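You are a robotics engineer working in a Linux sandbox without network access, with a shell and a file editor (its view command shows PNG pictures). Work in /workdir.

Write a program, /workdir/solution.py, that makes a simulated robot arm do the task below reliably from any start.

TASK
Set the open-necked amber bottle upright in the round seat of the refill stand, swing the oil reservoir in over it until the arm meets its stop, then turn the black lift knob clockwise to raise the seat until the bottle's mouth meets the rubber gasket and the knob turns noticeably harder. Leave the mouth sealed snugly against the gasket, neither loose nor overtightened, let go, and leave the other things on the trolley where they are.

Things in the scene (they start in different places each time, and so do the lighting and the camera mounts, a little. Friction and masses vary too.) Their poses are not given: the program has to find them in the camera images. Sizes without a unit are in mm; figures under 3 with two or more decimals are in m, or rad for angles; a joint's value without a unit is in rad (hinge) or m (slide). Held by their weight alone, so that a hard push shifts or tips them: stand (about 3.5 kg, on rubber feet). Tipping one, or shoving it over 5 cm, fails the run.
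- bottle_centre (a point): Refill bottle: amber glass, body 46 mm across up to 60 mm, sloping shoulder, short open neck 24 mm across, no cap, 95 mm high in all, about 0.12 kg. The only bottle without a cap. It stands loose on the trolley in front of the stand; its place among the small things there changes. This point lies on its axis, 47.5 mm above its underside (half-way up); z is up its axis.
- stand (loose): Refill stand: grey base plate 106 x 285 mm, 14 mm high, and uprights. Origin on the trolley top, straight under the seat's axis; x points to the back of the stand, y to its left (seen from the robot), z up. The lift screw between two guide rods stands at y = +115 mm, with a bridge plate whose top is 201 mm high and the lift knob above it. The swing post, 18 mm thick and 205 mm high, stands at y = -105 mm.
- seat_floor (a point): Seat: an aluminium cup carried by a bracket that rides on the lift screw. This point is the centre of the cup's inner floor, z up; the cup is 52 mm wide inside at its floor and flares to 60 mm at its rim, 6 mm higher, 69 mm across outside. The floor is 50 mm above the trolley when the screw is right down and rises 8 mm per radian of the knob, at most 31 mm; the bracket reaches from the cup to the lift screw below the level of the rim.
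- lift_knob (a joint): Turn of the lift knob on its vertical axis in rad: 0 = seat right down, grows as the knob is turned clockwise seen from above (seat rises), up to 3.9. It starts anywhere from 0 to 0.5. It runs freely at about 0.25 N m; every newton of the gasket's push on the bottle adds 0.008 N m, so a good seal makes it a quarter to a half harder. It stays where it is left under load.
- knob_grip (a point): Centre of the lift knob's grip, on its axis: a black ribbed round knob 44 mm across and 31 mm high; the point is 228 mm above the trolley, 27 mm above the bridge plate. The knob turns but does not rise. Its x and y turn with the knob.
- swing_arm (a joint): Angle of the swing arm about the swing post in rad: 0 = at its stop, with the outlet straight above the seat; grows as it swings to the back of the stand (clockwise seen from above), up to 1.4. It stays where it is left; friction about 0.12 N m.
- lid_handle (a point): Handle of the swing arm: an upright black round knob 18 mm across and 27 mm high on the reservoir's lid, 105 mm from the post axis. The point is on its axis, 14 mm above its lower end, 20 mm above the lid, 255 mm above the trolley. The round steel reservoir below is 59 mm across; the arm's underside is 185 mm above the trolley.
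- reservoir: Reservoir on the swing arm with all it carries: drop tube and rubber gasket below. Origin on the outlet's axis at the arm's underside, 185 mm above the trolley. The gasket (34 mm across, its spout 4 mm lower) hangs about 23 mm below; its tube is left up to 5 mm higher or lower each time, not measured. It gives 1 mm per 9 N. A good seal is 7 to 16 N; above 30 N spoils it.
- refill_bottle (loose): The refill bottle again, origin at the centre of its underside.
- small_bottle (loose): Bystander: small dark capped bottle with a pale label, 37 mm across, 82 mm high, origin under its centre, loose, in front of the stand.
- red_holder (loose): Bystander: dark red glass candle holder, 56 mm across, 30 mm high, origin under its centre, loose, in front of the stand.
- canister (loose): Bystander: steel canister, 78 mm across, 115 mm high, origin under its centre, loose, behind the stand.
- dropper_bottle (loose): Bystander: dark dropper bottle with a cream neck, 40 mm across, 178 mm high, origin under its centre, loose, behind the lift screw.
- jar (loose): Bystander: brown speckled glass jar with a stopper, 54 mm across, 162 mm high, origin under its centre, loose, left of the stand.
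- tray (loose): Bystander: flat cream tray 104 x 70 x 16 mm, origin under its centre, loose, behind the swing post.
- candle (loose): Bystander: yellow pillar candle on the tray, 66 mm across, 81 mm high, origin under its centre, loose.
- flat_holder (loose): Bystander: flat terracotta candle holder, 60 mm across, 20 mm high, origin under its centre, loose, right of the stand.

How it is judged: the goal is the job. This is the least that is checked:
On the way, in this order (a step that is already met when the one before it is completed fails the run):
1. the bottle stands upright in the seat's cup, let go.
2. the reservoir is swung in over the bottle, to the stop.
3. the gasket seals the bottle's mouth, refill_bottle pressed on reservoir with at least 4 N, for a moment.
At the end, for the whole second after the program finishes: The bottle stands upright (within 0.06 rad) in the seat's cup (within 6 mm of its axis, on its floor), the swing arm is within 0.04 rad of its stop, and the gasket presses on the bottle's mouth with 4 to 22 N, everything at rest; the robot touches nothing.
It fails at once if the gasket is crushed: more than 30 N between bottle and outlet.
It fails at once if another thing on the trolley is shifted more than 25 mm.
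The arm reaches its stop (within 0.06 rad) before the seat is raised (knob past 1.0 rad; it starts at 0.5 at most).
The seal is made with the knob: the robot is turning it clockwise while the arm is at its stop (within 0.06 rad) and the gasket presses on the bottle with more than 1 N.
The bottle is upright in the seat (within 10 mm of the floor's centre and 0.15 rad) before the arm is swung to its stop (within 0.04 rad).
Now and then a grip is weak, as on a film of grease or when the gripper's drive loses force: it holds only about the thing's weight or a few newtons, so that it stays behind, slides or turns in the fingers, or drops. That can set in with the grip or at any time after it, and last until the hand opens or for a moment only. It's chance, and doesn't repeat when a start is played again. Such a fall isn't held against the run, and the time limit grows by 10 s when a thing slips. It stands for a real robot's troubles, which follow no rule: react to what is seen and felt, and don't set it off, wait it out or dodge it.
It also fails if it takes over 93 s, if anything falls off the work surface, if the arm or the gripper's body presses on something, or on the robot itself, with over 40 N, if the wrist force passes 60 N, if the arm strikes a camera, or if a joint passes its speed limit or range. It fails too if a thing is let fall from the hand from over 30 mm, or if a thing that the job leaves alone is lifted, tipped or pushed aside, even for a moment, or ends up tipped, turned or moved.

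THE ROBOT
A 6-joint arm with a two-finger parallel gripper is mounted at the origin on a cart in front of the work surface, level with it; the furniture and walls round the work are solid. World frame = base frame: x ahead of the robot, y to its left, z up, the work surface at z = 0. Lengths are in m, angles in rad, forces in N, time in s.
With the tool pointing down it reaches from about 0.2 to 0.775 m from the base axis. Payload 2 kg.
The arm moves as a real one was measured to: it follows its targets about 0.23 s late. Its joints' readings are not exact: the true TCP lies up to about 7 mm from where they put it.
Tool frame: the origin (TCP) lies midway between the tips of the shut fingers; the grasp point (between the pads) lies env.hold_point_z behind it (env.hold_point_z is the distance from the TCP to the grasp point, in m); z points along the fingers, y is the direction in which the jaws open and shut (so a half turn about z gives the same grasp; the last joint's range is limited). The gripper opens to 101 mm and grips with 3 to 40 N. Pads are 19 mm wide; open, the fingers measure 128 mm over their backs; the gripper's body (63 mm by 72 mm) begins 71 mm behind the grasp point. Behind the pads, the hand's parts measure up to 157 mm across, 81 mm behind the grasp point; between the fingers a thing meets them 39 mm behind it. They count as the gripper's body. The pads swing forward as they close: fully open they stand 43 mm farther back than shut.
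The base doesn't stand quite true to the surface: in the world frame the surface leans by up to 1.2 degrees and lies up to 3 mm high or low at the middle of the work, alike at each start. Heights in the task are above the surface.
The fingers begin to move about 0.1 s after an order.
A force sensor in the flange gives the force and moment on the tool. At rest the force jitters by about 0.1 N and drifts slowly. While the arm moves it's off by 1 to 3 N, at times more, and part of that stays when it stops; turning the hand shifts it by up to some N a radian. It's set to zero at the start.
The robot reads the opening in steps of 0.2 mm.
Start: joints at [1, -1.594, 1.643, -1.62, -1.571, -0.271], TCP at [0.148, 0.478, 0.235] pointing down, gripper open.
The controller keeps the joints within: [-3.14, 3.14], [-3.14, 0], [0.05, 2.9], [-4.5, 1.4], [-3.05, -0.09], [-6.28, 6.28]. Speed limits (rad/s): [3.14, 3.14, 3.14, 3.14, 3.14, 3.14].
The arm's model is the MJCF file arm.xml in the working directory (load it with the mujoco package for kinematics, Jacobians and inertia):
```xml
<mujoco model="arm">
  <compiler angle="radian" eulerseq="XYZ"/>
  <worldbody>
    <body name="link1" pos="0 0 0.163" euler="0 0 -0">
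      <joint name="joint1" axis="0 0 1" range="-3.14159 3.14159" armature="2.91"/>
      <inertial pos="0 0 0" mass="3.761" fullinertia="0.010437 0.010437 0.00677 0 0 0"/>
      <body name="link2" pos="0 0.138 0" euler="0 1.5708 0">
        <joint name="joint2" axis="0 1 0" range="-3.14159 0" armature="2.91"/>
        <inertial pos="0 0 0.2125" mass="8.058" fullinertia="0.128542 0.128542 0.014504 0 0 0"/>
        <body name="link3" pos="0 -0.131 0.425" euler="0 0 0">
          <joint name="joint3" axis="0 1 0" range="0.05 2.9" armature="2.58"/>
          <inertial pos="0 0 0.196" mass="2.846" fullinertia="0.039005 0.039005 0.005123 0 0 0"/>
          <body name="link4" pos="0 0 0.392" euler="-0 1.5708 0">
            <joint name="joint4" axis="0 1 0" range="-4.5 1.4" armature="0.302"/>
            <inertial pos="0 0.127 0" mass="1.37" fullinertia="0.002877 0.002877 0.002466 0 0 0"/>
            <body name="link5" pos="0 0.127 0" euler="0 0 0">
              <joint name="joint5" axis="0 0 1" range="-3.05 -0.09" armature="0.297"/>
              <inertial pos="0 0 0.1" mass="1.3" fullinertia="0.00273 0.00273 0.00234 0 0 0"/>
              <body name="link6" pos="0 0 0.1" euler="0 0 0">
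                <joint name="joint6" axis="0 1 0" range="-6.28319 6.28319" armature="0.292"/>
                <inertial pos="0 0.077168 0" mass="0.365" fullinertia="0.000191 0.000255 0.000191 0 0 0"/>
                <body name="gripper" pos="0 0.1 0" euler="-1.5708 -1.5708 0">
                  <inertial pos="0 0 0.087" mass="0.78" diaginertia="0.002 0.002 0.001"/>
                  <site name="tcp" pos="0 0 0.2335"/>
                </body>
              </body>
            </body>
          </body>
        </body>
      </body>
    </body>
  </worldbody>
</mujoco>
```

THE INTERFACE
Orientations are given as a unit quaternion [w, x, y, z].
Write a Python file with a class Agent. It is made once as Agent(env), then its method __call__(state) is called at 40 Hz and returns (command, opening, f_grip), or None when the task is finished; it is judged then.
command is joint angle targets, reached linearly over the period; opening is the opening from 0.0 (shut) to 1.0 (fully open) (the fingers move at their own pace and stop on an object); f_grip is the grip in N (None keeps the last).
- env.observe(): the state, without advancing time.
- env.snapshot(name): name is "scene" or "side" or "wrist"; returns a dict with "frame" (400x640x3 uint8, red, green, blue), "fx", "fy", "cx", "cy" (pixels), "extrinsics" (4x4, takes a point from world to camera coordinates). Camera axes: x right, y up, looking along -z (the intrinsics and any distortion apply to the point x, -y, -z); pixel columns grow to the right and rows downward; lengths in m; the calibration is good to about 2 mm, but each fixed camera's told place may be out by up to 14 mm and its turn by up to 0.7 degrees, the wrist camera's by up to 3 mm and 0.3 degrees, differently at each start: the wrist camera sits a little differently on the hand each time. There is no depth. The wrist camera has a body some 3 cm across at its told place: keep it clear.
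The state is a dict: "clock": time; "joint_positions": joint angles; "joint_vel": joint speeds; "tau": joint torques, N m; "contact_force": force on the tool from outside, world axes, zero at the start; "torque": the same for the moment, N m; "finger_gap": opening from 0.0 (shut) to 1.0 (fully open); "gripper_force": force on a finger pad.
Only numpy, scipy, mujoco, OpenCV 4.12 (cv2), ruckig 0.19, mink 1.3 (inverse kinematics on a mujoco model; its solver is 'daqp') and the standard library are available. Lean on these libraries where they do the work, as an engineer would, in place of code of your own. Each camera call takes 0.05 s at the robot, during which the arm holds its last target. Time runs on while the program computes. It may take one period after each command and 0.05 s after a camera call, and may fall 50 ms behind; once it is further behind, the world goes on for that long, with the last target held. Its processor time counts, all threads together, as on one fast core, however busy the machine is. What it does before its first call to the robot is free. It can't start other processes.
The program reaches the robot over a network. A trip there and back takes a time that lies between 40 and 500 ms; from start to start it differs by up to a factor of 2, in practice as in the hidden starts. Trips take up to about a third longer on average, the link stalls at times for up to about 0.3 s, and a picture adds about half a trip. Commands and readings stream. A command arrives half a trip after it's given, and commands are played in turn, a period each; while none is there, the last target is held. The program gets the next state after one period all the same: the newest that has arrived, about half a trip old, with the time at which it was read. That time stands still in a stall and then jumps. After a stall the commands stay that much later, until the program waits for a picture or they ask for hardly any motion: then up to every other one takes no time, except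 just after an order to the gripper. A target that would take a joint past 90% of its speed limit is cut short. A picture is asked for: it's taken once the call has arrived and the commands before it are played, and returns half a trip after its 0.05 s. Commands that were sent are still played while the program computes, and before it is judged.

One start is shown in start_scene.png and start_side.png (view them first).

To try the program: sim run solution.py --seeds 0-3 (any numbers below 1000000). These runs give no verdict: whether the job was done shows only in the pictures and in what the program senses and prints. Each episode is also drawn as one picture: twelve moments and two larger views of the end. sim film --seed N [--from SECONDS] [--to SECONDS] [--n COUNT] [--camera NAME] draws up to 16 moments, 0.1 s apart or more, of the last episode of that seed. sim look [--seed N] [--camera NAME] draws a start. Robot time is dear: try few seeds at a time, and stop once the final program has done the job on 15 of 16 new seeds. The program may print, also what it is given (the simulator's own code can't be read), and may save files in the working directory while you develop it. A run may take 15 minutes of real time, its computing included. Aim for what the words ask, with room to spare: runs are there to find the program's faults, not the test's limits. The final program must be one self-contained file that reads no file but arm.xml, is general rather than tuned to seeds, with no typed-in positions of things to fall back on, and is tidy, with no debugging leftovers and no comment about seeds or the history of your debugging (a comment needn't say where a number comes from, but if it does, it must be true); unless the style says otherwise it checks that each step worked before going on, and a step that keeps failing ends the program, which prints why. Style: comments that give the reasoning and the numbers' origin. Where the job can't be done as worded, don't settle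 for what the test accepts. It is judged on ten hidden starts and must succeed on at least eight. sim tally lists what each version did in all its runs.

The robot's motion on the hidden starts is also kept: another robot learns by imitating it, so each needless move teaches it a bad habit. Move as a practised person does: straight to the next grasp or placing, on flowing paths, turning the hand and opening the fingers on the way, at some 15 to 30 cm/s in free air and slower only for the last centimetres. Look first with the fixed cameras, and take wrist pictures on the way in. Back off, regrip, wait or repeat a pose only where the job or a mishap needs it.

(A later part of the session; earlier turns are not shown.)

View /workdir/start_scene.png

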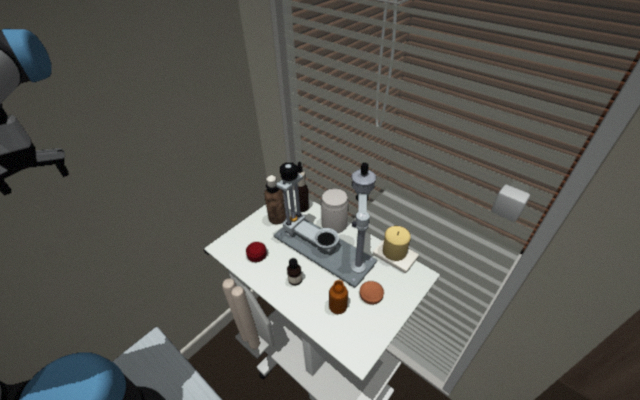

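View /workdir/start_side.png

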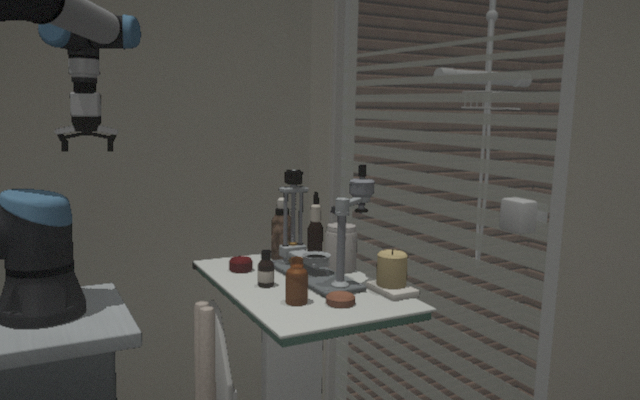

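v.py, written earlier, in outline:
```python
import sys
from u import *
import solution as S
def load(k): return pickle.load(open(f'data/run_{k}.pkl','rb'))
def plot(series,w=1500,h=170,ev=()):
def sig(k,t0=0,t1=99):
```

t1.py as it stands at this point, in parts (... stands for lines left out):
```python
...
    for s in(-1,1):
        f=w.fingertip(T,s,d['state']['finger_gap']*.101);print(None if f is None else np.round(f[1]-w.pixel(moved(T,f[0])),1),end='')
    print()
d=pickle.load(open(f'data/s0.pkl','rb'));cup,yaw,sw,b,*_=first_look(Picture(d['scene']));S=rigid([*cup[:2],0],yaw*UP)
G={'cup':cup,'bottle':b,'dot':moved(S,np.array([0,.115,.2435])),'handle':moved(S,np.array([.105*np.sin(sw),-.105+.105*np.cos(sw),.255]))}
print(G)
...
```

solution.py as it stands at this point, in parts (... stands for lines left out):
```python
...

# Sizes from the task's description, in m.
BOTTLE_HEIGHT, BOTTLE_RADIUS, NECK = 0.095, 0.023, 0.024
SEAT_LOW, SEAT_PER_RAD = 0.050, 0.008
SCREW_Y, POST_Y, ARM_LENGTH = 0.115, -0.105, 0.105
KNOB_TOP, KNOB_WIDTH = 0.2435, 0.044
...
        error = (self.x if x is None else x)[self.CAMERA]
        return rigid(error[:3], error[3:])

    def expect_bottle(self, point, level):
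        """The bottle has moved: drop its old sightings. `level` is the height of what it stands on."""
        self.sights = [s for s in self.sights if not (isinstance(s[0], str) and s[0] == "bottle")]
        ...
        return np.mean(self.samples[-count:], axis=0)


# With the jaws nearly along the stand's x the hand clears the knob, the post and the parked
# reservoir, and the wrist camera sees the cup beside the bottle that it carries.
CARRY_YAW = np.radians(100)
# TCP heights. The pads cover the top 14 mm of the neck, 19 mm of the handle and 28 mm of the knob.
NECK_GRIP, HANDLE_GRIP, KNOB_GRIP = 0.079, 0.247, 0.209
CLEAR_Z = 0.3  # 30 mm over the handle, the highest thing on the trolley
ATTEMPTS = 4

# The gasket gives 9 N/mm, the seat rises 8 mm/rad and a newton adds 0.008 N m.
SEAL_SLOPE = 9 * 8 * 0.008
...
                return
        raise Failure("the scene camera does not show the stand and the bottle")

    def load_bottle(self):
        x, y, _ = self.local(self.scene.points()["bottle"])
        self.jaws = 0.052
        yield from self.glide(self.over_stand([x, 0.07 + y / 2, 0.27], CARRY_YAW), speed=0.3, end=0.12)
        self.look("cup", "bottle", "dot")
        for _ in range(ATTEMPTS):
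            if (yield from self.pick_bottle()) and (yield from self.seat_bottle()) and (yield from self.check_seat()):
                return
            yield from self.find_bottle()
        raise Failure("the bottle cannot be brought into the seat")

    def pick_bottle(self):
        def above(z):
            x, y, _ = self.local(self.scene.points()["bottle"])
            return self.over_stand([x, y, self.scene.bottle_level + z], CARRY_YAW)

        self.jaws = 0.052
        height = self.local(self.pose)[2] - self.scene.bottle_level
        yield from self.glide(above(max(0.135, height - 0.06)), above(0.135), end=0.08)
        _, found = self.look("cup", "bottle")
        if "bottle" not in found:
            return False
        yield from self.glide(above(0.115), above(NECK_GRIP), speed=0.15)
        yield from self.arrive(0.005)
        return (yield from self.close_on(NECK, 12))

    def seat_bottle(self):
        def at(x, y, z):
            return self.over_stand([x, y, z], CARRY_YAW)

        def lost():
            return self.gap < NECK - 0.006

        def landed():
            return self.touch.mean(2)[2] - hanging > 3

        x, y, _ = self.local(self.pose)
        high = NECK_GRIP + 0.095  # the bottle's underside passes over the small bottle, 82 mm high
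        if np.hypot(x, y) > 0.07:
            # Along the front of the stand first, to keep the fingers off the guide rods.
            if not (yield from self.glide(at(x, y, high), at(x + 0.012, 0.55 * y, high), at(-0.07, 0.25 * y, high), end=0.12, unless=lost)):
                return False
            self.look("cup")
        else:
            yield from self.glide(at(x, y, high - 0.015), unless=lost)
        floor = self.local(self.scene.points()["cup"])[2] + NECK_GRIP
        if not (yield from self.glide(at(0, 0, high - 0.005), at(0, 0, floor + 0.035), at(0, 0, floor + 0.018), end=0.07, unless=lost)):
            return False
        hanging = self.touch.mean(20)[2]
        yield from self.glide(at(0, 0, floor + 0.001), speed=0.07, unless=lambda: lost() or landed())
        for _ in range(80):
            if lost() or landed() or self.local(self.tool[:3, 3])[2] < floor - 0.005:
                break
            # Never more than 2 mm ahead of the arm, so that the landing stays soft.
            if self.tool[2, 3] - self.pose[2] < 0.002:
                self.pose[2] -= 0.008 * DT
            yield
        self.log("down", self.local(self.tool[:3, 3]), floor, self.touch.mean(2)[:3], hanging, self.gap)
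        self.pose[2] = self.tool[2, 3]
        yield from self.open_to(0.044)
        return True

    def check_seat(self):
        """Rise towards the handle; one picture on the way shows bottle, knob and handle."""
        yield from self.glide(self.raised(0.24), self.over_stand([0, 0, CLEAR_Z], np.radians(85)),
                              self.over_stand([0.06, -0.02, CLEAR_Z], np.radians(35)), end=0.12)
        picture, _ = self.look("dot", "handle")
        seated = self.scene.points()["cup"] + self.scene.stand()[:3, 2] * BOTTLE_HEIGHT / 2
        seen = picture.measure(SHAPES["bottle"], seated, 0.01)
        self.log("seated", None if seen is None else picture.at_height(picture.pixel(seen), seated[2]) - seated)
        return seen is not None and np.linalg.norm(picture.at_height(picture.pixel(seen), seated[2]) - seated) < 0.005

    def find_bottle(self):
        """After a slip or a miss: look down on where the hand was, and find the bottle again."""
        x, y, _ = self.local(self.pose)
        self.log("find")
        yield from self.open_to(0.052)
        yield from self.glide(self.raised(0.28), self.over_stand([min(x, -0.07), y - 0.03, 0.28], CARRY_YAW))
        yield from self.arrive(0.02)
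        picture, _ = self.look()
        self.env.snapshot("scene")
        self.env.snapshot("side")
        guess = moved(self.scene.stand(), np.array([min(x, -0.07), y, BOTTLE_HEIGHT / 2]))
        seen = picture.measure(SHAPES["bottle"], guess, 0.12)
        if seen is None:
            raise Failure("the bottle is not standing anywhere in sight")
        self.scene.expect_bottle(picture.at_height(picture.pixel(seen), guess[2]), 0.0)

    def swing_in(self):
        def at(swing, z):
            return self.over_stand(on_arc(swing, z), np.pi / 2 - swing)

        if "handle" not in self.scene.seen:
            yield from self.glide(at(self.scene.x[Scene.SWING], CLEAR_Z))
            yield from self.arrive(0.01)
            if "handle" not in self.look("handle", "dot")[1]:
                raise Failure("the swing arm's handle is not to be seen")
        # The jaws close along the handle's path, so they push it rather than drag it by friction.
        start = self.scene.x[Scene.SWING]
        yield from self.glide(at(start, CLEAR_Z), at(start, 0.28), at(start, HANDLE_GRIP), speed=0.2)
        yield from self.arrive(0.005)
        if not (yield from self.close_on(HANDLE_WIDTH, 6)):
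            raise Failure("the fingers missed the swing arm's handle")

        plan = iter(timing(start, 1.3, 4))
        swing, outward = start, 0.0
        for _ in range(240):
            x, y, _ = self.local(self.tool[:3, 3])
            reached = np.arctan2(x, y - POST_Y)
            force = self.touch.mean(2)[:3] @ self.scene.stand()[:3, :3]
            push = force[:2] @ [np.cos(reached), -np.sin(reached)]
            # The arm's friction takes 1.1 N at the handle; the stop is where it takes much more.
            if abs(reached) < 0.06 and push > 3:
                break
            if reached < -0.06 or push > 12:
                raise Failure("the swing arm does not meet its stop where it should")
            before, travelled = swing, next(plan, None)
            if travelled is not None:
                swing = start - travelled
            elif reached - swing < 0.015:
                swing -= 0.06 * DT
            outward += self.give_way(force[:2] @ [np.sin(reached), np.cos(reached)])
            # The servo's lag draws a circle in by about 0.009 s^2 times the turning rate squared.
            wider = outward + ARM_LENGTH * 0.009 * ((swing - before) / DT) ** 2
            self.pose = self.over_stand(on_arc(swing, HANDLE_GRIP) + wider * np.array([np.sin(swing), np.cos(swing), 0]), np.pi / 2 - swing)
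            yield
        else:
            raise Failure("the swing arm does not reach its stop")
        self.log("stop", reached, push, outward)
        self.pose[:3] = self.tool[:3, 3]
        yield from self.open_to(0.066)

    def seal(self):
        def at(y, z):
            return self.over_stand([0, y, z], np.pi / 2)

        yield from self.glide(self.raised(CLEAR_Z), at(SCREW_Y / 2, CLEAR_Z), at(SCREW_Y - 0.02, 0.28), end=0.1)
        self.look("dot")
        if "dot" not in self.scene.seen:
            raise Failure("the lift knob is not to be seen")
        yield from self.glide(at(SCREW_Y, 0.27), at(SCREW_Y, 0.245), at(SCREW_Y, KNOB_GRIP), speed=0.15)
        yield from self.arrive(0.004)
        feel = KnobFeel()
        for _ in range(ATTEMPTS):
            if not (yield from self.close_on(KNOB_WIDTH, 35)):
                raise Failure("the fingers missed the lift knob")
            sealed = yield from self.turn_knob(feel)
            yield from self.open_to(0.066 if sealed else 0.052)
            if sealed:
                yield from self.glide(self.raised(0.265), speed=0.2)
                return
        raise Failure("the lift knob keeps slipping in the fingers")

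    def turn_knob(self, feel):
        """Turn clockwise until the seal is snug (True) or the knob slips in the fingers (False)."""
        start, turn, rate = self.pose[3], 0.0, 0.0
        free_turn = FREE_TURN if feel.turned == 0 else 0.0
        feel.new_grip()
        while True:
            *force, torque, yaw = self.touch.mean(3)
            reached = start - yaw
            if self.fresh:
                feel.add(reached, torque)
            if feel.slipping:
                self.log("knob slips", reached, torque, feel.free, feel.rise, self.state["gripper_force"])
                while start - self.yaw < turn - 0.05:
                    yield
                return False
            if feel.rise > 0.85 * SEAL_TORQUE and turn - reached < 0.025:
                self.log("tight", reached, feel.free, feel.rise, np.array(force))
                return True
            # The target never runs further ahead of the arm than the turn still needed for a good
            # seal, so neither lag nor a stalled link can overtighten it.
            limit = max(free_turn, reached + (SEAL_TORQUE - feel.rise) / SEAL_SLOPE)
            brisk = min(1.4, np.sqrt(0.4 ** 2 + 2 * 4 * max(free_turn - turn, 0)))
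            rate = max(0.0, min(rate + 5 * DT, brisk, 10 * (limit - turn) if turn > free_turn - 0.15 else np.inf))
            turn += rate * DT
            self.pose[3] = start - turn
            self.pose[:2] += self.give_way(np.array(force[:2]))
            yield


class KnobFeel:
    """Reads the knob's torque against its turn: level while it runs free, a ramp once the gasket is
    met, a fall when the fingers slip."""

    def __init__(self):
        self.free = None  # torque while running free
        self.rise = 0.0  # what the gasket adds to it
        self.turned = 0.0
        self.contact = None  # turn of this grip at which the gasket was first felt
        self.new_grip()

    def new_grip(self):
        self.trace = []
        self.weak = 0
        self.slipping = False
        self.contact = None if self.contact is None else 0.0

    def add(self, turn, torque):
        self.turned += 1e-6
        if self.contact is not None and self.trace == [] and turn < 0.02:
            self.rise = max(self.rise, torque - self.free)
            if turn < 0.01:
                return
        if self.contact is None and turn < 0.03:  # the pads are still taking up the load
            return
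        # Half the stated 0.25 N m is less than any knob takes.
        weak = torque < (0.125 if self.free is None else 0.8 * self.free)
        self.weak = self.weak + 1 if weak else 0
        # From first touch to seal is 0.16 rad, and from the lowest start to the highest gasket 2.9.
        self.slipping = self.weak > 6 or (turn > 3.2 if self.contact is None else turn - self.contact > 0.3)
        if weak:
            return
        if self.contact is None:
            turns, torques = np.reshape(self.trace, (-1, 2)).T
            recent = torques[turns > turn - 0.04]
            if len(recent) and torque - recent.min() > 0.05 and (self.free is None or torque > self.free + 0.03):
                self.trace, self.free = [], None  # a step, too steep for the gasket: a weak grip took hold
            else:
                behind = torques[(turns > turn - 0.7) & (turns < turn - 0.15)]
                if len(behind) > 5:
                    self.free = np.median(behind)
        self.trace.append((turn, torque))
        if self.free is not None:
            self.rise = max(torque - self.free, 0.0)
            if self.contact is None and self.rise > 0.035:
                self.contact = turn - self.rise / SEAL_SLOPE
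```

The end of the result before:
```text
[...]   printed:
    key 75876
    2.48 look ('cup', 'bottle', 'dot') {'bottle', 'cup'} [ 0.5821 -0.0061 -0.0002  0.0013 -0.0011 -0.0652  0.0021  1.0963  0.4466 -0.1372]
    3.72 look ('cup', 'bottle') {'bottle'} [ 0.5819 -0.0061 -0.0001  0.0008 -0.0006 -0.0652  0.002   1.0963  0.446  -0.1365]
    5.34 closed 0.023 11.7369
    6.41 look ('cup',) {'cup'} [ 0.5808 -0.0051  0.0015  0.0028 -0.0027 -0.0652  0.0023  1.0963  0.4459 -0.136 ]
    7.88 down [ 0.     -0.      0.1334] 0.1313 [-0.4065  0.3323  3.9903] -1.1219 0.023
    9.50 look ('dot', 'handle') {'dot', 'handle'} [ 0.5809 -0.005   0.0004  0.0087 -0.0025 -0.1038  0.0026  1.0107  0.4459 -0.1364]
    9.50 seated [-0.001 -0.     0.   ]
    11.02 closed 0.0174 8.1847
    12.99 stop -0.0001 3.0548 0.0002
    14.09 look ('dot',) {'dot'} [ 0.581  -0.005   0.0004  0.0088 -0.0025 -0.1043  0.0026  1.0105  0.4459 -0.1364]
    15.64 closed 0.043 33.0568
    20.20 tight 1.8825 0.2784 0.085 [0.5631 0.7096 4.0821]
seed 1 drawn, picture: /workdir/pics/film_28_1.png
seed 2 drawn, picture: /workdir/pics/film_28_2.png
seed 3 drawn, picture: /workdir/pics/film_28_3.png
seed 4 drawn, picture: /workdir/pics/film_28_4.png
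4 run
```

```bash
cd /workdir; python v.py 58672; cp pics/b.png pics/c.png; python v.py 40827
```

View /workdir/pics/c.png

View /workdir/pics/a.png

View /workdir/pics/b.png

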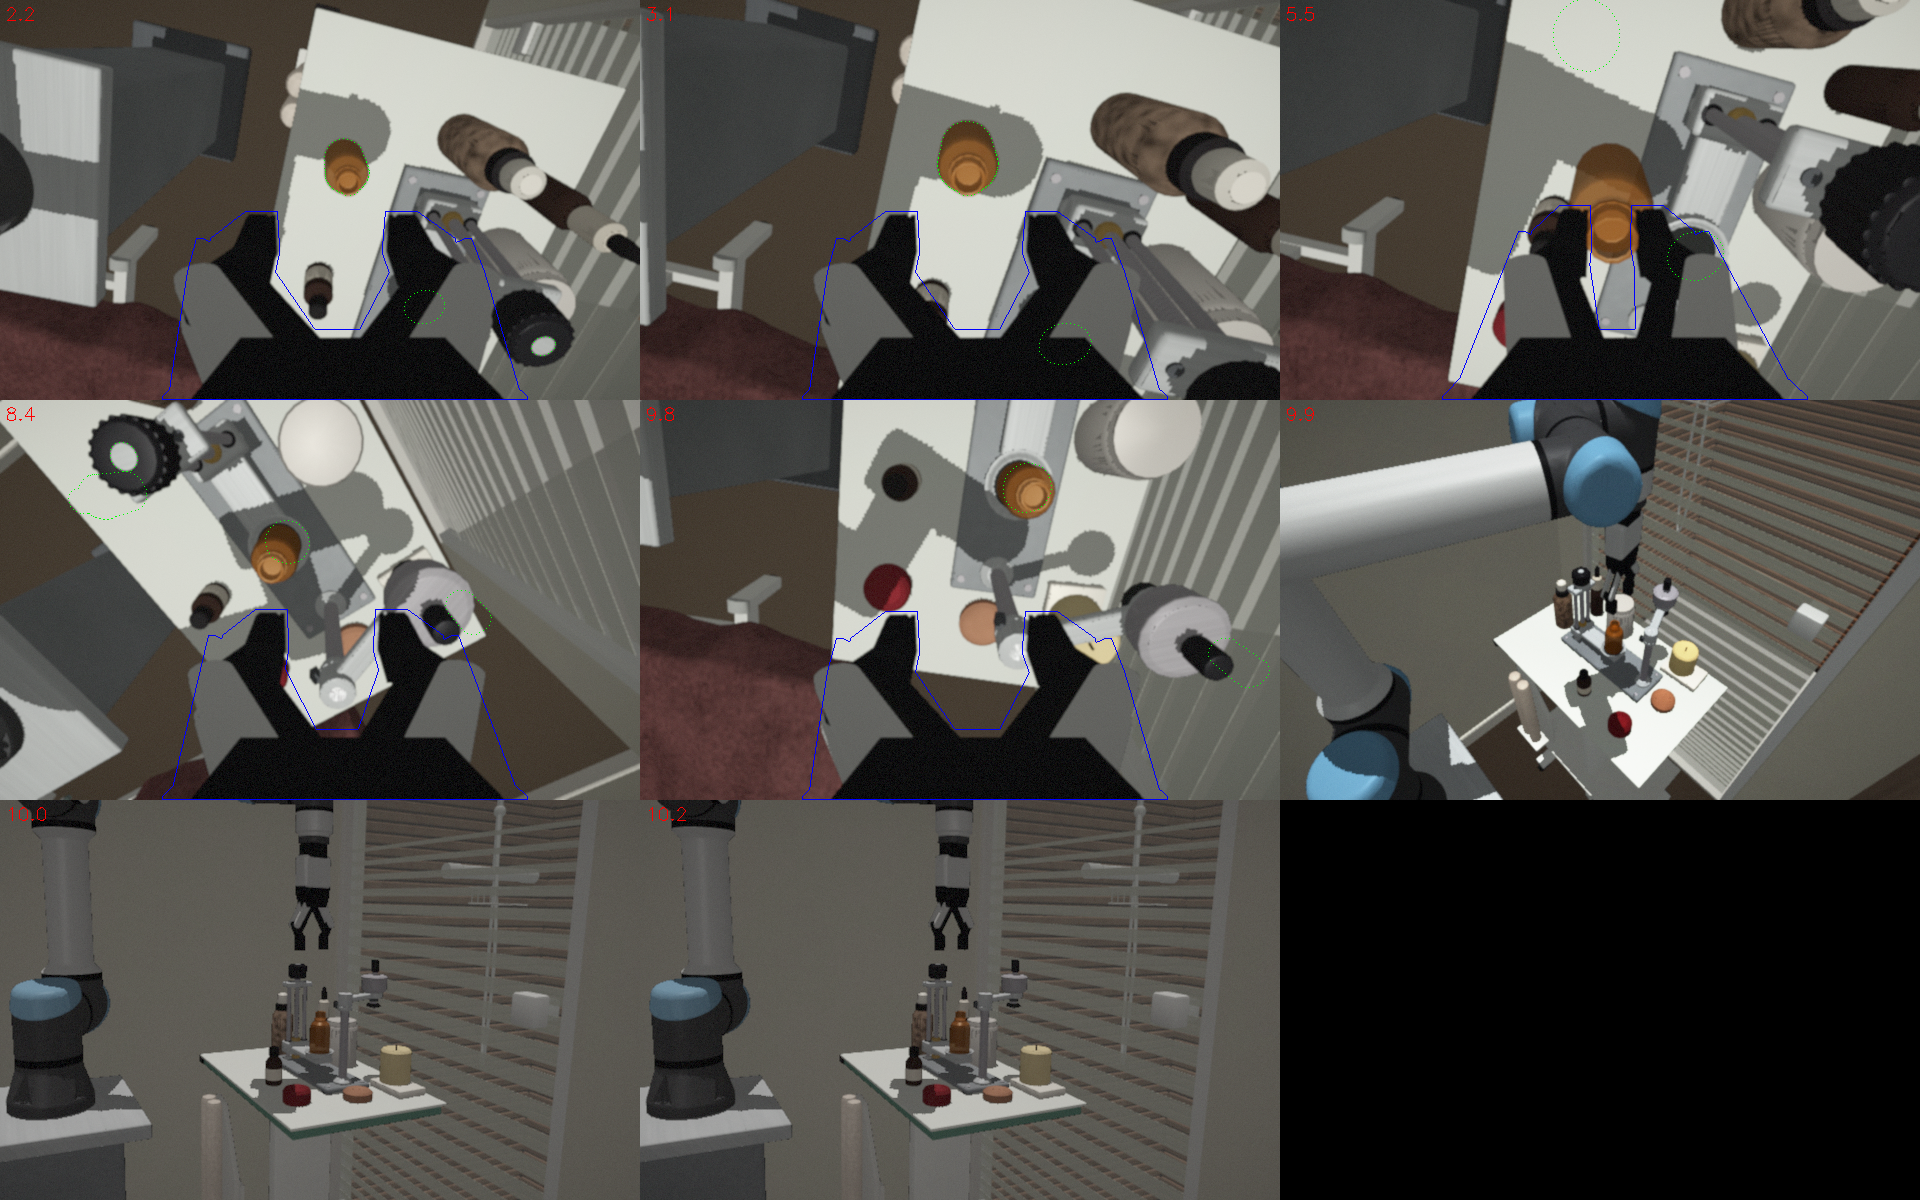

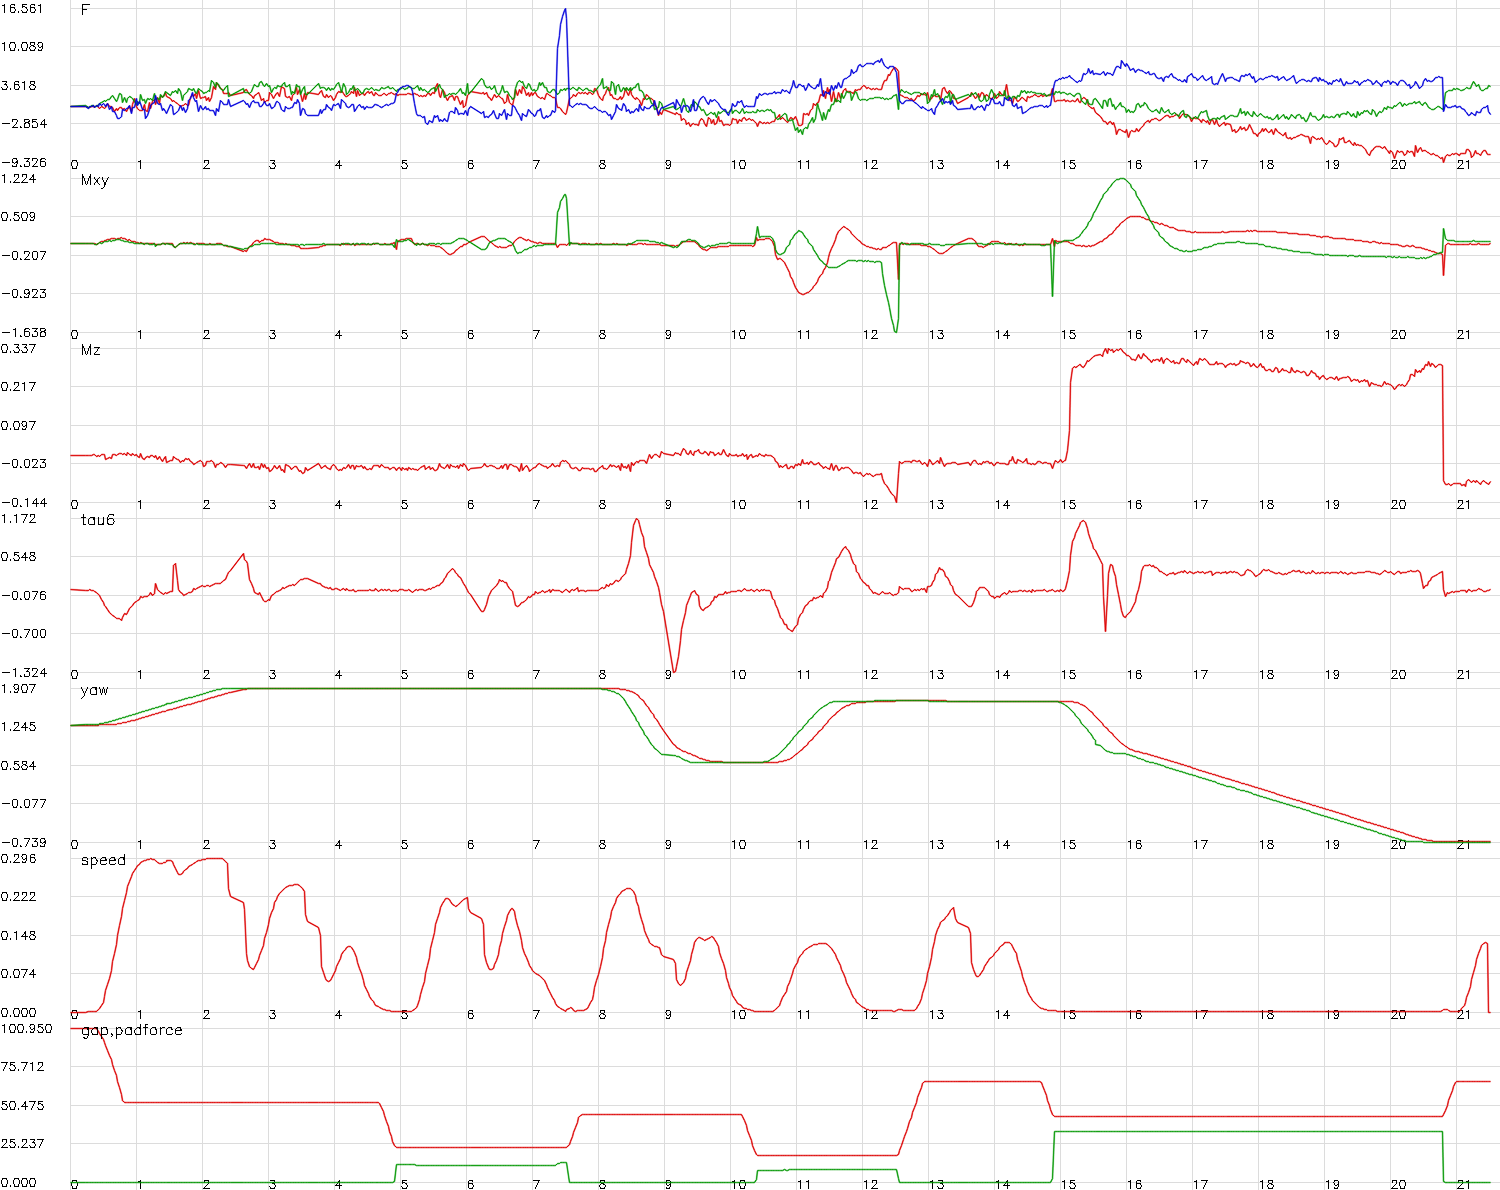

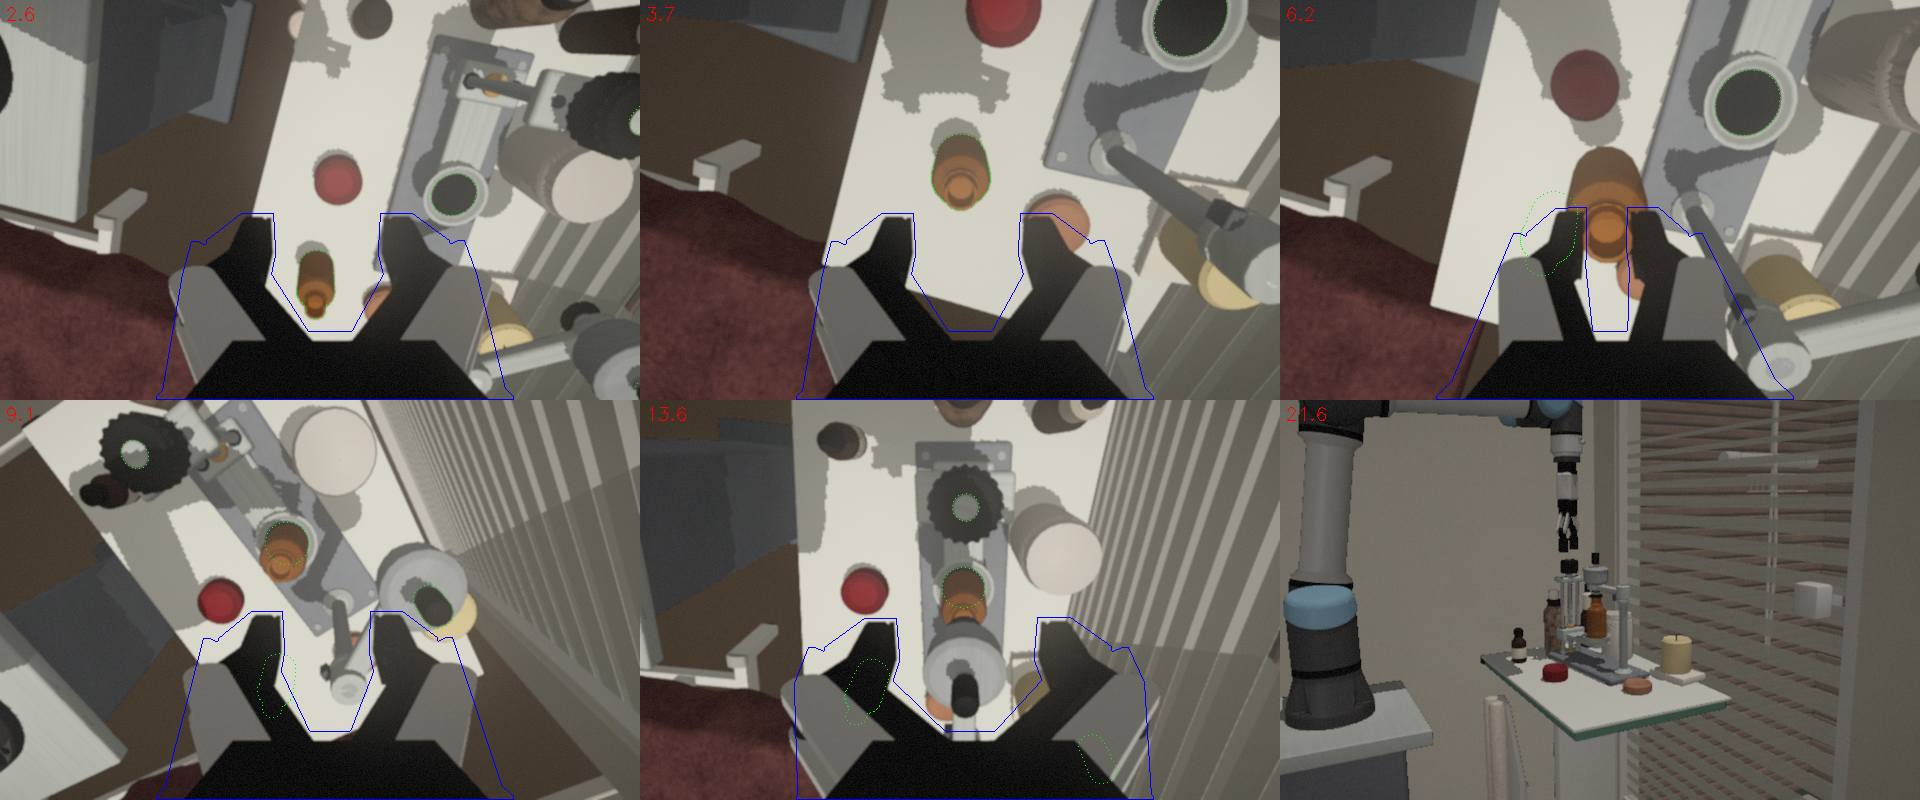

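```bash
cd /workdir; python - <<'E'
s=open('ctl.py').read()
def rep(a,b,new):
    global s
    i=s.index(a);j=s.index(b,i) if b else len(s);s=s[:i]+new+s[j:]
rep('    def expect_bottle','    def solve','''    def forget(self, name):
        """Drop the sightings of a thing that has moved, but keep what they told about the stand."""
        if name in self.seen:
            self.prior[:self.RISE] = self.x[:self.RISE]
            self.spread[:self.RISE] = 0.003, 0.003, 0.002, 0.006, 0.006, 0.015
        self.sights = [s for s in self.sights if not (isinstance(s[0], str) and s[0] == name)]
        self.seen.discard(name)

    def expect_bottle(self, point, level):
        self.forget("bottle")
        self.x[self.BOTTLE] = self.prior[self.BOTTLE] = point[:2]
        self.bottle_level = level

    def expect_handle(self, swing):
        self.forget("handle")
        self.x[self.SWING] = self.prior[self.SWING] = swing

''')
rep('# With the jaws nearly','# TCP heights','''# Hand yaws in the stand's frame. At the first, close to the yaw at the start, the wrist camera sees
# the cup past the fingers. At the second the jaws clear the knob, the post and the parked reservoir.
PICK_YAW, PLACE_YAW = np.radians(68), np.radians(95)
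''')
rep('    def load_bottle','    def swing_in','''    def load_bottle(self):
        # On the way in, a picture from beside the lift knob shows the knob, the cup and the bottle.
        x, y, _ = self.local(self.scene.points()["bottle"])
        view = 0.07 + max(y, 0) / 2
        self.jaws = 0.052
        yield from self.glide(self.over_stand([x - 0.15 * (view - y), view, 0.27], PICK_YAW), speed=0.3, end=0.15)
        self.look("cup", "bottle", "dot")
        for _ in range(ATTEMPTS):
            placed = (yield from self.pick_bottle()) and (yield from self.seat_bottle())
            if placed and (yield from self.check_seat()):
                return
            if (yield from self.find_bottle()) and (yield from self.check_seat()):
                return
        raise Failure("the bottle cannot be brought into the seat")

    def pick_bottle(self):
        def above(z):
            x, y, _ = self.local(self.scene.points()["bottle"])
            return self.over_stand([x, y, self.scene.bottle_level + z], PICK_YAW if x < -0.07 else PLACE_YAW)

        # Down from above the bottle, so that the hand does not cut through the stand's uprights.
        height = self.local(self.pose)[2]
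        if self.local(above(0))[0] < -0.09 and self.local(self.pose)[0] < -0.09:
            height -= 0.06
        yield from self.glide(above(max(0.135, height - self.scene.bottle_level)), above(0.135), end=0.08)
        if "bottle" not in self.look("cup", "bottle")[1]:
            return False
        yield from self.glide(above(0.115), above(NECK_GRIP), speed=0.15)
        yield from self.arrive(0.005)
        return (yield from self.close_on(NECK, 12))

    def seat_bottle(self):
        """Carry the bottle into the cup and let go. False if it is lost on the way."""
        def lost():
            return self.gap < NECK - 0.006

        def landed():
            return self.touch.mean(2)[2] - hanging > 3

        def over_seat(z):
            return self.over_stand([0, 0, z], PLACE_YAW)

        x, y, _ = self.local(self.pose)
        high = NECK_GRIP + 0.095  # the bottle's underside passes over the small bottle, 82 mm high
        if np.hypot(x, y) > 0.07:
            # Along the front of the stand first, to keep the fingers off the guide rods.
            path = (self.raised(high), self.over_stand([x + 0.01, 0.5 * y, high], PICK_YAW),
                    self.over_stand([-0.07, 0.18 * y, high], PICK_YAW + 0.1))
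            if not (yield from self.glide(*path, end=0.12, unless=lost)):
                return False
            self.look("cup")
            if "cup" not in self.scene.seen:
                yield from self.arrive(0.005)
                if "cup" not in self.look("cup")[1]:
                    raise Failure("the seat's cup is not to be seen")
            path = (over_seat(high - 0.005),)
        else:
            path = (self.raised(high - 0.01), over_seat(high - 0.01))
        floor = self.local(self.scene.points()["cup"])[2] + NECK_GRIP
        if not (yield from self.glide(*path, over_seat(floor + 0.035), over_seat(floor + 0.02), end=0.07, unless=lost)):
            return False
        hanging = self.touch.mean(20)[2]
        yield from self.glide(over_seat(floor + 0.002), speed=0.07, unless=lambda: lost() or landed())
        for _ in range(80):
            if lost() or landed() or self.local(self.tool[:3, 3])[2] < floor - 0.005:
                break
            # Never more than 2.5 mm ahead of the arm, so that the landing stays soft.
            if self.tool[2, 3] - self.pose[2] < 0.0025:
                self.pose[2] -= 0.01 * DT
            yield
        self.log("down", self.local(self.tool[:3, 3]), floor, self.touch.mean(2)[:3], hanging, self.gap)
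        self.pose[2] = self.tool[2, 3]
        yield from self.open_to(0.044)
        return True

    def check_seat(self):
        """Rise and head for the handle; one picture on the way shows it and the seated bottle."""
        yield from self.glide(self.raised(max(0.24, self.local(self.pose)[2])), self.raised(CLEAR_Z),
                              self.behind_handle(), end=0.1)
        picture, _ = self.look("dot", "handle")
        seated = self.scene.points()["cup"] + self.scene.stand()[:3, 2] * BOTTLE_HEIGHT / 2
        seen = picture.measure(SHAPES["bottle"], seated, 0.01)
        self.log("seated", None if seen is None else picture.at_height(picture.pixel(seen), seated[2]) - seated)
        return seen is not None and np.linalg.norm(picture.at_height(picture.pixel(seen), seated[2]) - seated) < SEAT_PLAY

    def find_bottle(self):
        """After a slip or a miss, look down from higher up. True if the bottle stands in the seat."""
        self.log("find")
        yield from self.open_to(0.052)
        x, y, z = self.local(self.pose)
        for height, place in ((max(z, 0.21), (x, y)), (CLEAR_Z, (-0.1, y - 0.04)), (CLEAR_Z, (-0.06, -0.06))):
            view = self.raised(height) if place == (x, y) else self.over_stand([*place, height], PICK_YAW)
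            yield from self.glide(self.raised(height), view)
            yield from self.arrive(0.02)
            picture, _ = self.look()
            # It may stand in the cup, on the base plate or on the trolley.
            for level in (self.local(self.scene.points()["cup"])[2], PLATE_HEIGHT, 0.0):
                guess = moved(self.scene.stand(), np.array([*place, level + BOTTLE_HEIGHT / 2]))
                seen = picture.measure(SHAPES["bottle"], guess, 0.16)
                if seen is None:
                    continue
                seen = picture.at_height(picture.pixel(seen), guess[2])
                across, along, _ = self.local(seen)
                in_cup = np.hypot(across, along) < 0.02
                on_plate = abs(across) < 0.053 and abs(along) < 0.14
                self.log("seen", level, across, along)
                if in_cup if level > PLATE_HEIGHT else not in_cup and (on_plate or level == 0):
                    self.scene.expect_bottle(seen, level)
                    return np.hypot(across, along) < SEAT_PLAY - 0.001
        raise Failure("the bottle is not standing anywhere in sight")

    def behind_handle(self):
        """A pose short of the handle, from which the wrist camera sees it ahead of the fingers."""
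        swing = self.scene.x[Scene.SWING]
        return self.over_stand(on_arc(swing, CLEAR_Z) + [-0.025, 0, 0], np.pi / 2 - swing)

''')
rep('    def swing_in',None,'''    def swing_in(self):
        def at(z):
            # The jaws close along the handle's path, so they push it rather than drag it by friction.
            swing = self.scene.x[Scene.SWING]
            return self.over_stand(on_arc(swing, z), np.pi / 2 - swing)

        for _ in range(ATTEMPTS):
            if "handle" not in self.scene.seen:
                yield from self.glide(self.raised(CLEAR_Z), self.behind_handle())
                yield from self.arrive(0.01)
                if "handle" not in self.look("handle", "dot")[1]:
                    continue
            yield from self.glide(at(CLEAR_Z), at(0.28), at(HANDLE_GRIP), speed=0.2)
            yield from self.arrive(0.005)
            stopped = (yield from self.close_on(HANDLE_WIDTH, 6)) and (yield from self.push_to_stop())
            self.pose[:3] = self.tool[:3, 3]
            yield from self.open_to(0.066 if stopped else 0.044)
            if stopped:
                return
            self.scene.expect_handle(self.hand_swing())
        raise Failure("the swing arm cannot be brought to its stop")

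    def hand_swing(self):
        x, y, _ = self.local(self.tool[:3, 3])
        return np.arctan2(x, y - POST_Y)

    def push_to_stop(self):
        """Lead the handle along its arc. True if the stop is felt where it belongs."""
        start = self.scene.x[Scene.SWING]
        plan = iter(timing(max(start, 0.001), 1.3, 4))
        swing, outward = start, 0.0
        for _ in range(240):
            reached = self.hand_swing()
            force = (self.touch.mean(2)[:3] @ self.scene.stand()[:3, :3])[:2]
            push = force @ [np.cos(reached), -np.sin(reached)]
            if abs(self.gap - HANDLE_WIDTH) > 0.004 or reached < -0.06 or push > 12:
                break
            # The arm's friction takes 1.1 N at the handle; the stop is where it takes much more.
            if reached < 0.04 and push > 3:
                self.log("stop", reached, push, outward)
                return True
            before, travelled = swing, next(plan, None)
            if travelled is not None:
                swing = start - travelled
            elif reached - swing < 0.015:
                swing -= 0.06 * DT
            outward += self.give_way(force @ [np.sin(reached), np.cos(reached)])
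            # The servo's lag draws a circle in by about 0.009 s^2 times the turning rate squared.
            wider = outward + ARM_LENGTH * 0.009 * ((swing - before) / DT) ** 2
            point = on_arc(swing, HANDLE_GRIP) + wider * np.array([np.sin(swing), np.cos(swing), 0])
            self.pose = self.over_stand(point, np.pi / 2 - swing)
            yield
        self.log("swing failed", reached, push, self.gap)
        return False

    def seal(self):
        def at(y, z):
            return self.over_stand([0, y, z], np.pi / 2)

        yield from self.glide(self.raised(CLEAR_Z), at(SCREW_Y / 2, CLEAR_Z), at(SCREW_Y - 0.02, 0.28), end=0.1)
        self.look("dot")
        if "dot" not in self.scene.seen:
            raise Failure("the lift knob is not to be seen")
        yield from self.glide(at(SCREW_Y, 0.27), at(SCREW_Y, 0.245), at(SCREW_Y, KNOB_GRIP), speed=0.15)
        yield from self.arrive(0.004)
        feel, first_grip = KnobFeel(), self.pose.copy()
        for attempt in range(ATTEMPTS):
            if not (yield from self.close_on(KNOB_WIDTH, KNOB_FORCE)):
                raise Failure("the fingers missed the lift knob")
            if (yield from self.turn_knob(feel, FREE_TURN if attempt == 0 else 0.0)):
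                yield from self.open_to(0.062)
                yield from self.glide(self.raised(0.265), speed=0.2)
                return
            yield from self.open_to(0.056)
            if first_grip[3] - self.pose[3] > 3:  # the wrist's range would not last for another full try
                yield from self.glide(first_grip, speed=0.2)
                yield from self.wait_for_turn()
        raise Failure("the lift knob keeps slipping in the fingers")

    def wait_for_turn(self):
        for _ in range(60):
            if abs(self.yaw - self.pose[3]) < 0.02:
                return
            yield

    def turn_knob(self, feel, free_turn):
        """Turn clockwise until the seal is snug (True) or the knob slips in the fingers (False)."""
        start, zero, turn, rate = self.pose[3], self.yaw, 0.0, 0.0
        feel.new_grip()
        for _ in range(round(20 / DT)):
            *force, torque, yaw = self.touch.mean(3)
            reached = start - yaw
            if self.fresh:
                feel.add(zero - yaw, torque, self.state["gripper_force"])
            if torque > 0.7:
                raise Failure("the lift knob is jammed")
            if feel.rise > 0.85 * SEAL_TORQUE and turn - reached < 0.025:
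                self.log("tight", reached, feel.free, feel.rise, np.array(force))
                return True
            if feel.slipping:
                self.log("knob slips", reached, torque, feel.free, feel.rise, self.state["gripper_force"])
                return False
            # The target never runs further ahead of the arm than the turn still needed for a good
            # seal, so neither lag nor a stalled link can overtighten it.
            limit = max(free_turn, reached + (SEAL_TORQUE - feel.rise) / SEAL_SLOPE)
            rate = max(0.0, min(rate + 5 * DT, 1.4, 8 * (limit - turn)))
            turn += rate * DT
            self.pose[3] = start - turn
            self.pose[:2] += self.give_way(np.array(force[:2]))
            yield
        return False


class KnobFeel:
    """Reads the knob's torque against its turn: level while it runs free, a ramp once the gasket is
    met, a fall when the fingers slip."""

    def __init__(self):
        self.free = None  # the torque while running free
        self.rise = 0.0  # what the gasket adds to it
        self.contact = None  # the turn, within this grip, at which the gasket was met
        self.new_grip()

    def new_grip(self):
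        self.trace, self.weak_count, self.slipping = [], 0, False
        if self.contact is None:
            self.rise = 0.0
        else:
            self.contact = 0.0

    def add(self, turn, torque, pad_force):
        if turn < 0.02:  # the pads are still taking up the load
            return
        weak = torque < (0.15 if self.free is None else 0.8 * self.free) or pad_force < KNOB_FORCE / 3
        self.weak_count = self.weak_count + 1 if weak else 0
        # From the lowest seat to the highest gasket is 2.75 rad.
        self.slipping = self.weak_count > 6 or (self.contact is None and turn > 3.2)
        if weak:
            return
        if self.contact is not None:
            self.rise = max(self.rise, torque - self.free)
            if turn - self.contact > 0.35:  # twice the 0.16 rad from touch to seal: that was no ramp
                self.contact, self.rise, self.slipping = None, 0.0, True
            return
        recent = [m for t, m in self.trace if t > turn - 0.04]
        if recent and torque > max(min(recent) + 0.05, self.free + 0.03):
            self.trace = []  # a step, too steep for the gasket: a weak grip has taken hold
        self.trace.append((turn, torque))
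        behind = [m for t, m in self.trace if turn - 0.7 < t < turn - 0.15]
        self.free = np.median(behind if len(behind) > 4 else [m for _, m in self.trace[:5]])
        self.rise = max(torque - self.free, 0.0)
        if self.rise > 0.035 and turn > self.trace[0][0] + 0.04:
            self.contact = turn - self.rise / SEAL_SLOPE
''')
s=s.replace('ATTEMPTS = 4\n','''SEAT_PLAY = 0.0045  # the 3 mm of room on the cup's floor, and the error of a sighting
KNOB_FORCE = 35.0
ATTEMPTS = 4
''')
open('ctl.py','w').write(s)
s=open('per.py').read().replace('SEAT_LOW, SEAT_PER_RAD = 0.050, 0.008','PLATE_HEIGHT, SEAT_LOW = 0.014, 0.050');open('per.py','w').write(s)
E
cat per.py ctl.py > solution.py
cat > geo.py <<'E'
# offline: lagged kinematic replay, visibility of features and hand clearance
from v import *
import itertools,collections
d0=pickle.load(open('data/s0.pkl','rb'));mount=np.linalg.inv(d0['wrist']['extrinsics']@fk(d0['state']['joint_positions']))
def hand(g):
    y,z=g/2,-S.setback(g);P=[]
    for x,yy,zz in [(.0095,y+.012,z),(.012,y+.024,z-.03),(.016,y+.028,z-.045),(.016,max(y+.026,.04),-.075),(.032,.036,-.086),(.032,.036,-.11),(.032,.036,-.14),(.032,.036,-.17)]:
        P+=[(a*x,b*yy,zz) for a in(-1,0,1) for b in(-1,1)]
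    P+=[(.081+a,b,-.174+.015) for a in(-.015,.015) for b in(-.02,.02)];return np.array(P)
def sim(by,sw,err,rng,bx=-.115):
    class Env:
        q=d0['state']['joint_positions'].copy();a=q.copy();g=.101;t=0;u=[q.copy()]*4
        def observe(s):return dict(clock=s.t,joint_positions=s.q.copy(),finger_gap=s.g/.101,contact_force=np.zeros(3),torque=np.zeros(3),gripper_force=33)
        def step(s,c):
            s.u=s.u[1:]+[c[0].copy()];s.a=s.a+(s.u[0]-s.a)*.195;s.q=s.q+(s.a-s.q)*.32;s.t+=.025
            z=fk(s.q)[2,3];w=max(c[1]*.101,.023 if z<.2 else .043 if z<.22 else .0175);s.g+=np.clip(w-s.g,-.0026,.0026)
    env=Env();A=S.Agent(env);yaw=rng.uniform(-.12,.12);cup=np.array([rng.uniform(.55,.59),rng.uniform(-.025,.025),0]);St=S.rigid(cup,yaw*S.UP);b=S.moved(St,np.array([bx,by,0]))
    true=S.Scene(cup,yaw,sw,b,mount);e=rng.uniform(-err,err,3);out=[]
    def survey():A.scene=S.Scene(cup+e,yaw+rng.uniform(-.05,.05),sw+rng.uniform(-.15,.15),b+e,mount)
    def look(*names):
        for _ in range(3):env.step((env.u[-1],A.jaws/.101))
        T=fk(env.q);p=S.Picture(dict(d0['wrist'],extrinsics=np.linalg.inv(T@mount)));p.hide_hand(T,env.g);r={}
        pts=true.points();pts['seated']=pts['cup']+.0475*S.UP
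        for n in names+(('seated',) if 'handle' in names else ()):
            o=np.round(p.outline(S.SHAPES['bottle' if n=='seated' else n],pts[n],S.UP)[0]).astype(int);ok=(o>3).all(1)&(o<[636,396]).all(1);ok[ok]=p.hidden[o[ok,1],o[ok,0]]==0;r[n]=round(float(ok.mean()),1)
        out.append(r);sw0=A.scene.x[7];A.scene.x=true.x.copy();A.scene.seen|=set(names)
        if 'handle' not in A.scene.seen:A.scene.x[7]=sw0
        for _ in range(3):env.step((env.u[-1],A.jaws/.101))
        p.measure=lambda s,g,d:g
        return p,set(names)
    def push():
        out.append('swing');yield from A.glide(A.over_stand([0,0,.247],np.pi/2));yield from A.arrive(.002);out.append('done');return True
    def turn(*a):
        return True
        yield
    A.survey=survey;A.look=look;A.push_to_stop=push;A.turn_knob=turn;cl=collections.defaultdict(lambda:1);vmax=0
    while True:
        c=A(env.observe())
        if c is None:break
        q0=env.u[-1];env.step(c);vmax=max(vmax,abs(c[0]-q0).max()*40)
        if 'swing' in out and 'done' not in out:continue
        P=S.moved(np.linalg.inv(St)@fk(env.q),hand(env.g));h=S.on_arc(0 if 'done' in out else sw,0)
        for n,(x,y,r,z0,z1) in dict(knob=(0,.115,.022,.2,.244),bridge=(-.028,.115,.015,0,.201),post=(0,-.105,.018,0,.207),res=(h[0],h[1],.03,.185,.236),gasket=(h[0],h[1],.017,.15,.2),handle=(h[0],h[1],.009,.2,.269),jar=(0,.2,.027,0,.162)).items():
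            if n=='knob' and 'done' in out or n=='bridge' and 'done' in out or n in('handle','res') and len(out)>3 and fk(env.q)[2,3]<.275:continue
            cl[n]=min(cl[n],np.hypot(np.maximum(np.hypot(P[:,0]-x,P[:,1]-y)-r,0),np.maximum(np.maximum(P[:,2]-z1,z0-P[:,2]),0)).min())
    print(by,sw,[o for o in out if isinstance(o,dict)],{k:int(v*1e3) for k,v in cl.items() if v<.03},round(vmax,1))
rng=np.random.default_rng(0)
for by,sw in itertools.product((-.16,-.02,.025,.125,.16),(.95,1.15,1.35)):sim(by,sw,.018,rng)
E
python geo.py
```

```text
-0.16 0.95 [{'cup': 1.0, 'bottle': 0.0, 'dot': 0.0}, {'cup': 0.0, 'bottle': 1.0}, {'cup': 1.0}, {'dot': 1.0, 'handle': 1.0, 'seated': 1.0}, {'dot': 1.0}] {'res': 16, 'gasket': 29, 'handle': 28} 1.8
-0.16 1.15 [{'cup': 1.0, 'bottle': 0.0, 'dot': 0.0}, {'cup': 0.0, 'bottle': 1.0}, {'cup': 1.0}, {'dot': 1.0, 'handle': 1.0, 'seated': 1.0}, {'dot': 1.0}] {'handle': 26} 1.8
-0.16 1.35 [{'cup': 1.0, 'bottle': 0.0, 'dot': 0.4}, {'cup': 0.0, 'bottle': 1.0}, {'cup': 1.0}, {'dot': 0.6, 'handle': 1.0, 'seated': 1.0}, {'dot': 1.0}] {'handle': 29} 1.7
-0.02 0.95 [{'cup': 1.0, 'bottle': 0.6, 'dot': 1.0}, {'cup': 1.0, 'bottle': 1.0}, {'cup': 1.0}, {'dot': 1.0, 'handle': 1.0, 'seated': 1.0}, {'dot': 1.0}] {'res': 16, 'gasket': 29, 'handle': 27} 1.8
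-0.02 1.15 [{'cup': 1.0, 'bottle': 0.6, 'dot': 0.8}, {'cup': 1.0, 'bottle': 1.0}, {'cup': 1.0}, {'dot': 1.0, 'handle': 1.0, 'seated': 1.0}, {'dot': 1.0}] {'handle': 27} 1.8
-0.02 1.35 [{'cup': 1.0, 'bottle': 0.5, 'dot': 1.0}, {'cup': 1.0, 'bottle': 1.0}, {'cup': 1.0}, {'dot': 0.6, 'handle': 1.0, 'seated': 1.0}, {'dot': 1.0}] {'handle': 29} 1.7
0.025 0.95 [{'cup': 1.0, 'bottle': 0.7, 'dot': 0.9}, {'cup': 1.0, 'bottle': 1.0}, {'cup': 1.0}, {'dot': 1.0, 'handle': 1.0, 'seated': 1.0}, {'dot': 1.0}] {'res': 16, 'gasket': 29, 'handle': 26} 1.8
0.025 1.15 [{'cup': 1.0, 'bottle': 0.8, 'dot': 1.0}, {'cup': 1.0, 'bottle': 1.0}, {'cup': 1.0}, {'dot': 1.0, 'handle': 1.0, 'seated': 1.0}, {'dot': 1.0}] {'handle': 28} 1.7
0.025 1.35 [{'cup': 1.0, 'bottle': 1.0, 'dot': 1.0}, {'cup': 1.0, 'bottle': 1.0}, {'cup': 1.0}, {'dot': 0.4, 'handle': 1.0, 'seated': 1.0}, {'dot': 1.0}] {'handle': 28} 1.7
0.125 0.95 [{'cup': 1.0, 'bottle': 1.0, 'dot': 1.0}, {'cup': 1.0, 'bottle': 1.0}, {'cup': 1.0}, {'dot': 1.0, 'handle': 1.0, 'seated': 1.0}, {'dot': 1.0}] {'bridge': 15, 'res': 16, 'gasket': 29, 'handle': 26} 1.8
0.125 1.15 [{'cup': 0.9, 'bottle': 1.0, 'dot': 1.0}, {'cup': 1.0, 'bottle': 1.0}, {'cup': 1.0}, {'dot': 1.0, 'handle': 1.0, 'seated': 1.0}, {'dot': 1.0}] {'bridge': 15, 'handle': 28} 1.7
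0.125 1.35 [{'cup': 1.0, 'bottle': 1.0, 'dot': 1.0}, {'cup': 1.0, 'bottle': 1.0}, {'cup': 1.0}, {'dot': 0.4, 'handle': 1.0, 'seated': 1.0}, {'dot': 1.0}] {'bridge': 15, 'handle': 26} 1.7
0.16 0.95 [{'cup': 0.8, 'bottle': 1.0, 'dot': 1.0}, {'cup': 1.0, 'bottle': 1.0}, {'cup': 1.0}, {'dot': 1.0, 'handle': 1.0, 'seated': 1.0}, {'dot': 1.0}] {'bridge': 25, 'res': 16, 'gasket': 29, 'handle': 27} 1.7
0.16 1.15 [{'cup': 0.9, 'bottle': 1.0, 'dot': 1.0}, {'cup': 1.0, 'bottle': 1.0}, {'cup': 1.0}, {'dot': 1.0, 'handle': 1.0, 'seated': 1.0}, {'dot': 1.0}] {'bridge': 25, 'handle': 26} 1.8
0.16 1.35 [{'cup': 0.8, 'bottle': 1.0, 'dot': 1.0}, {'cup': 1.0, 'bottle': 1.0}, {'cup': 1.0}, {'dot': 1.0, 'handle': 1.0, 'seated': 1.0}, {'dot': 1.0}] {'bridge': 24, 'handle': 27} 1.7
```

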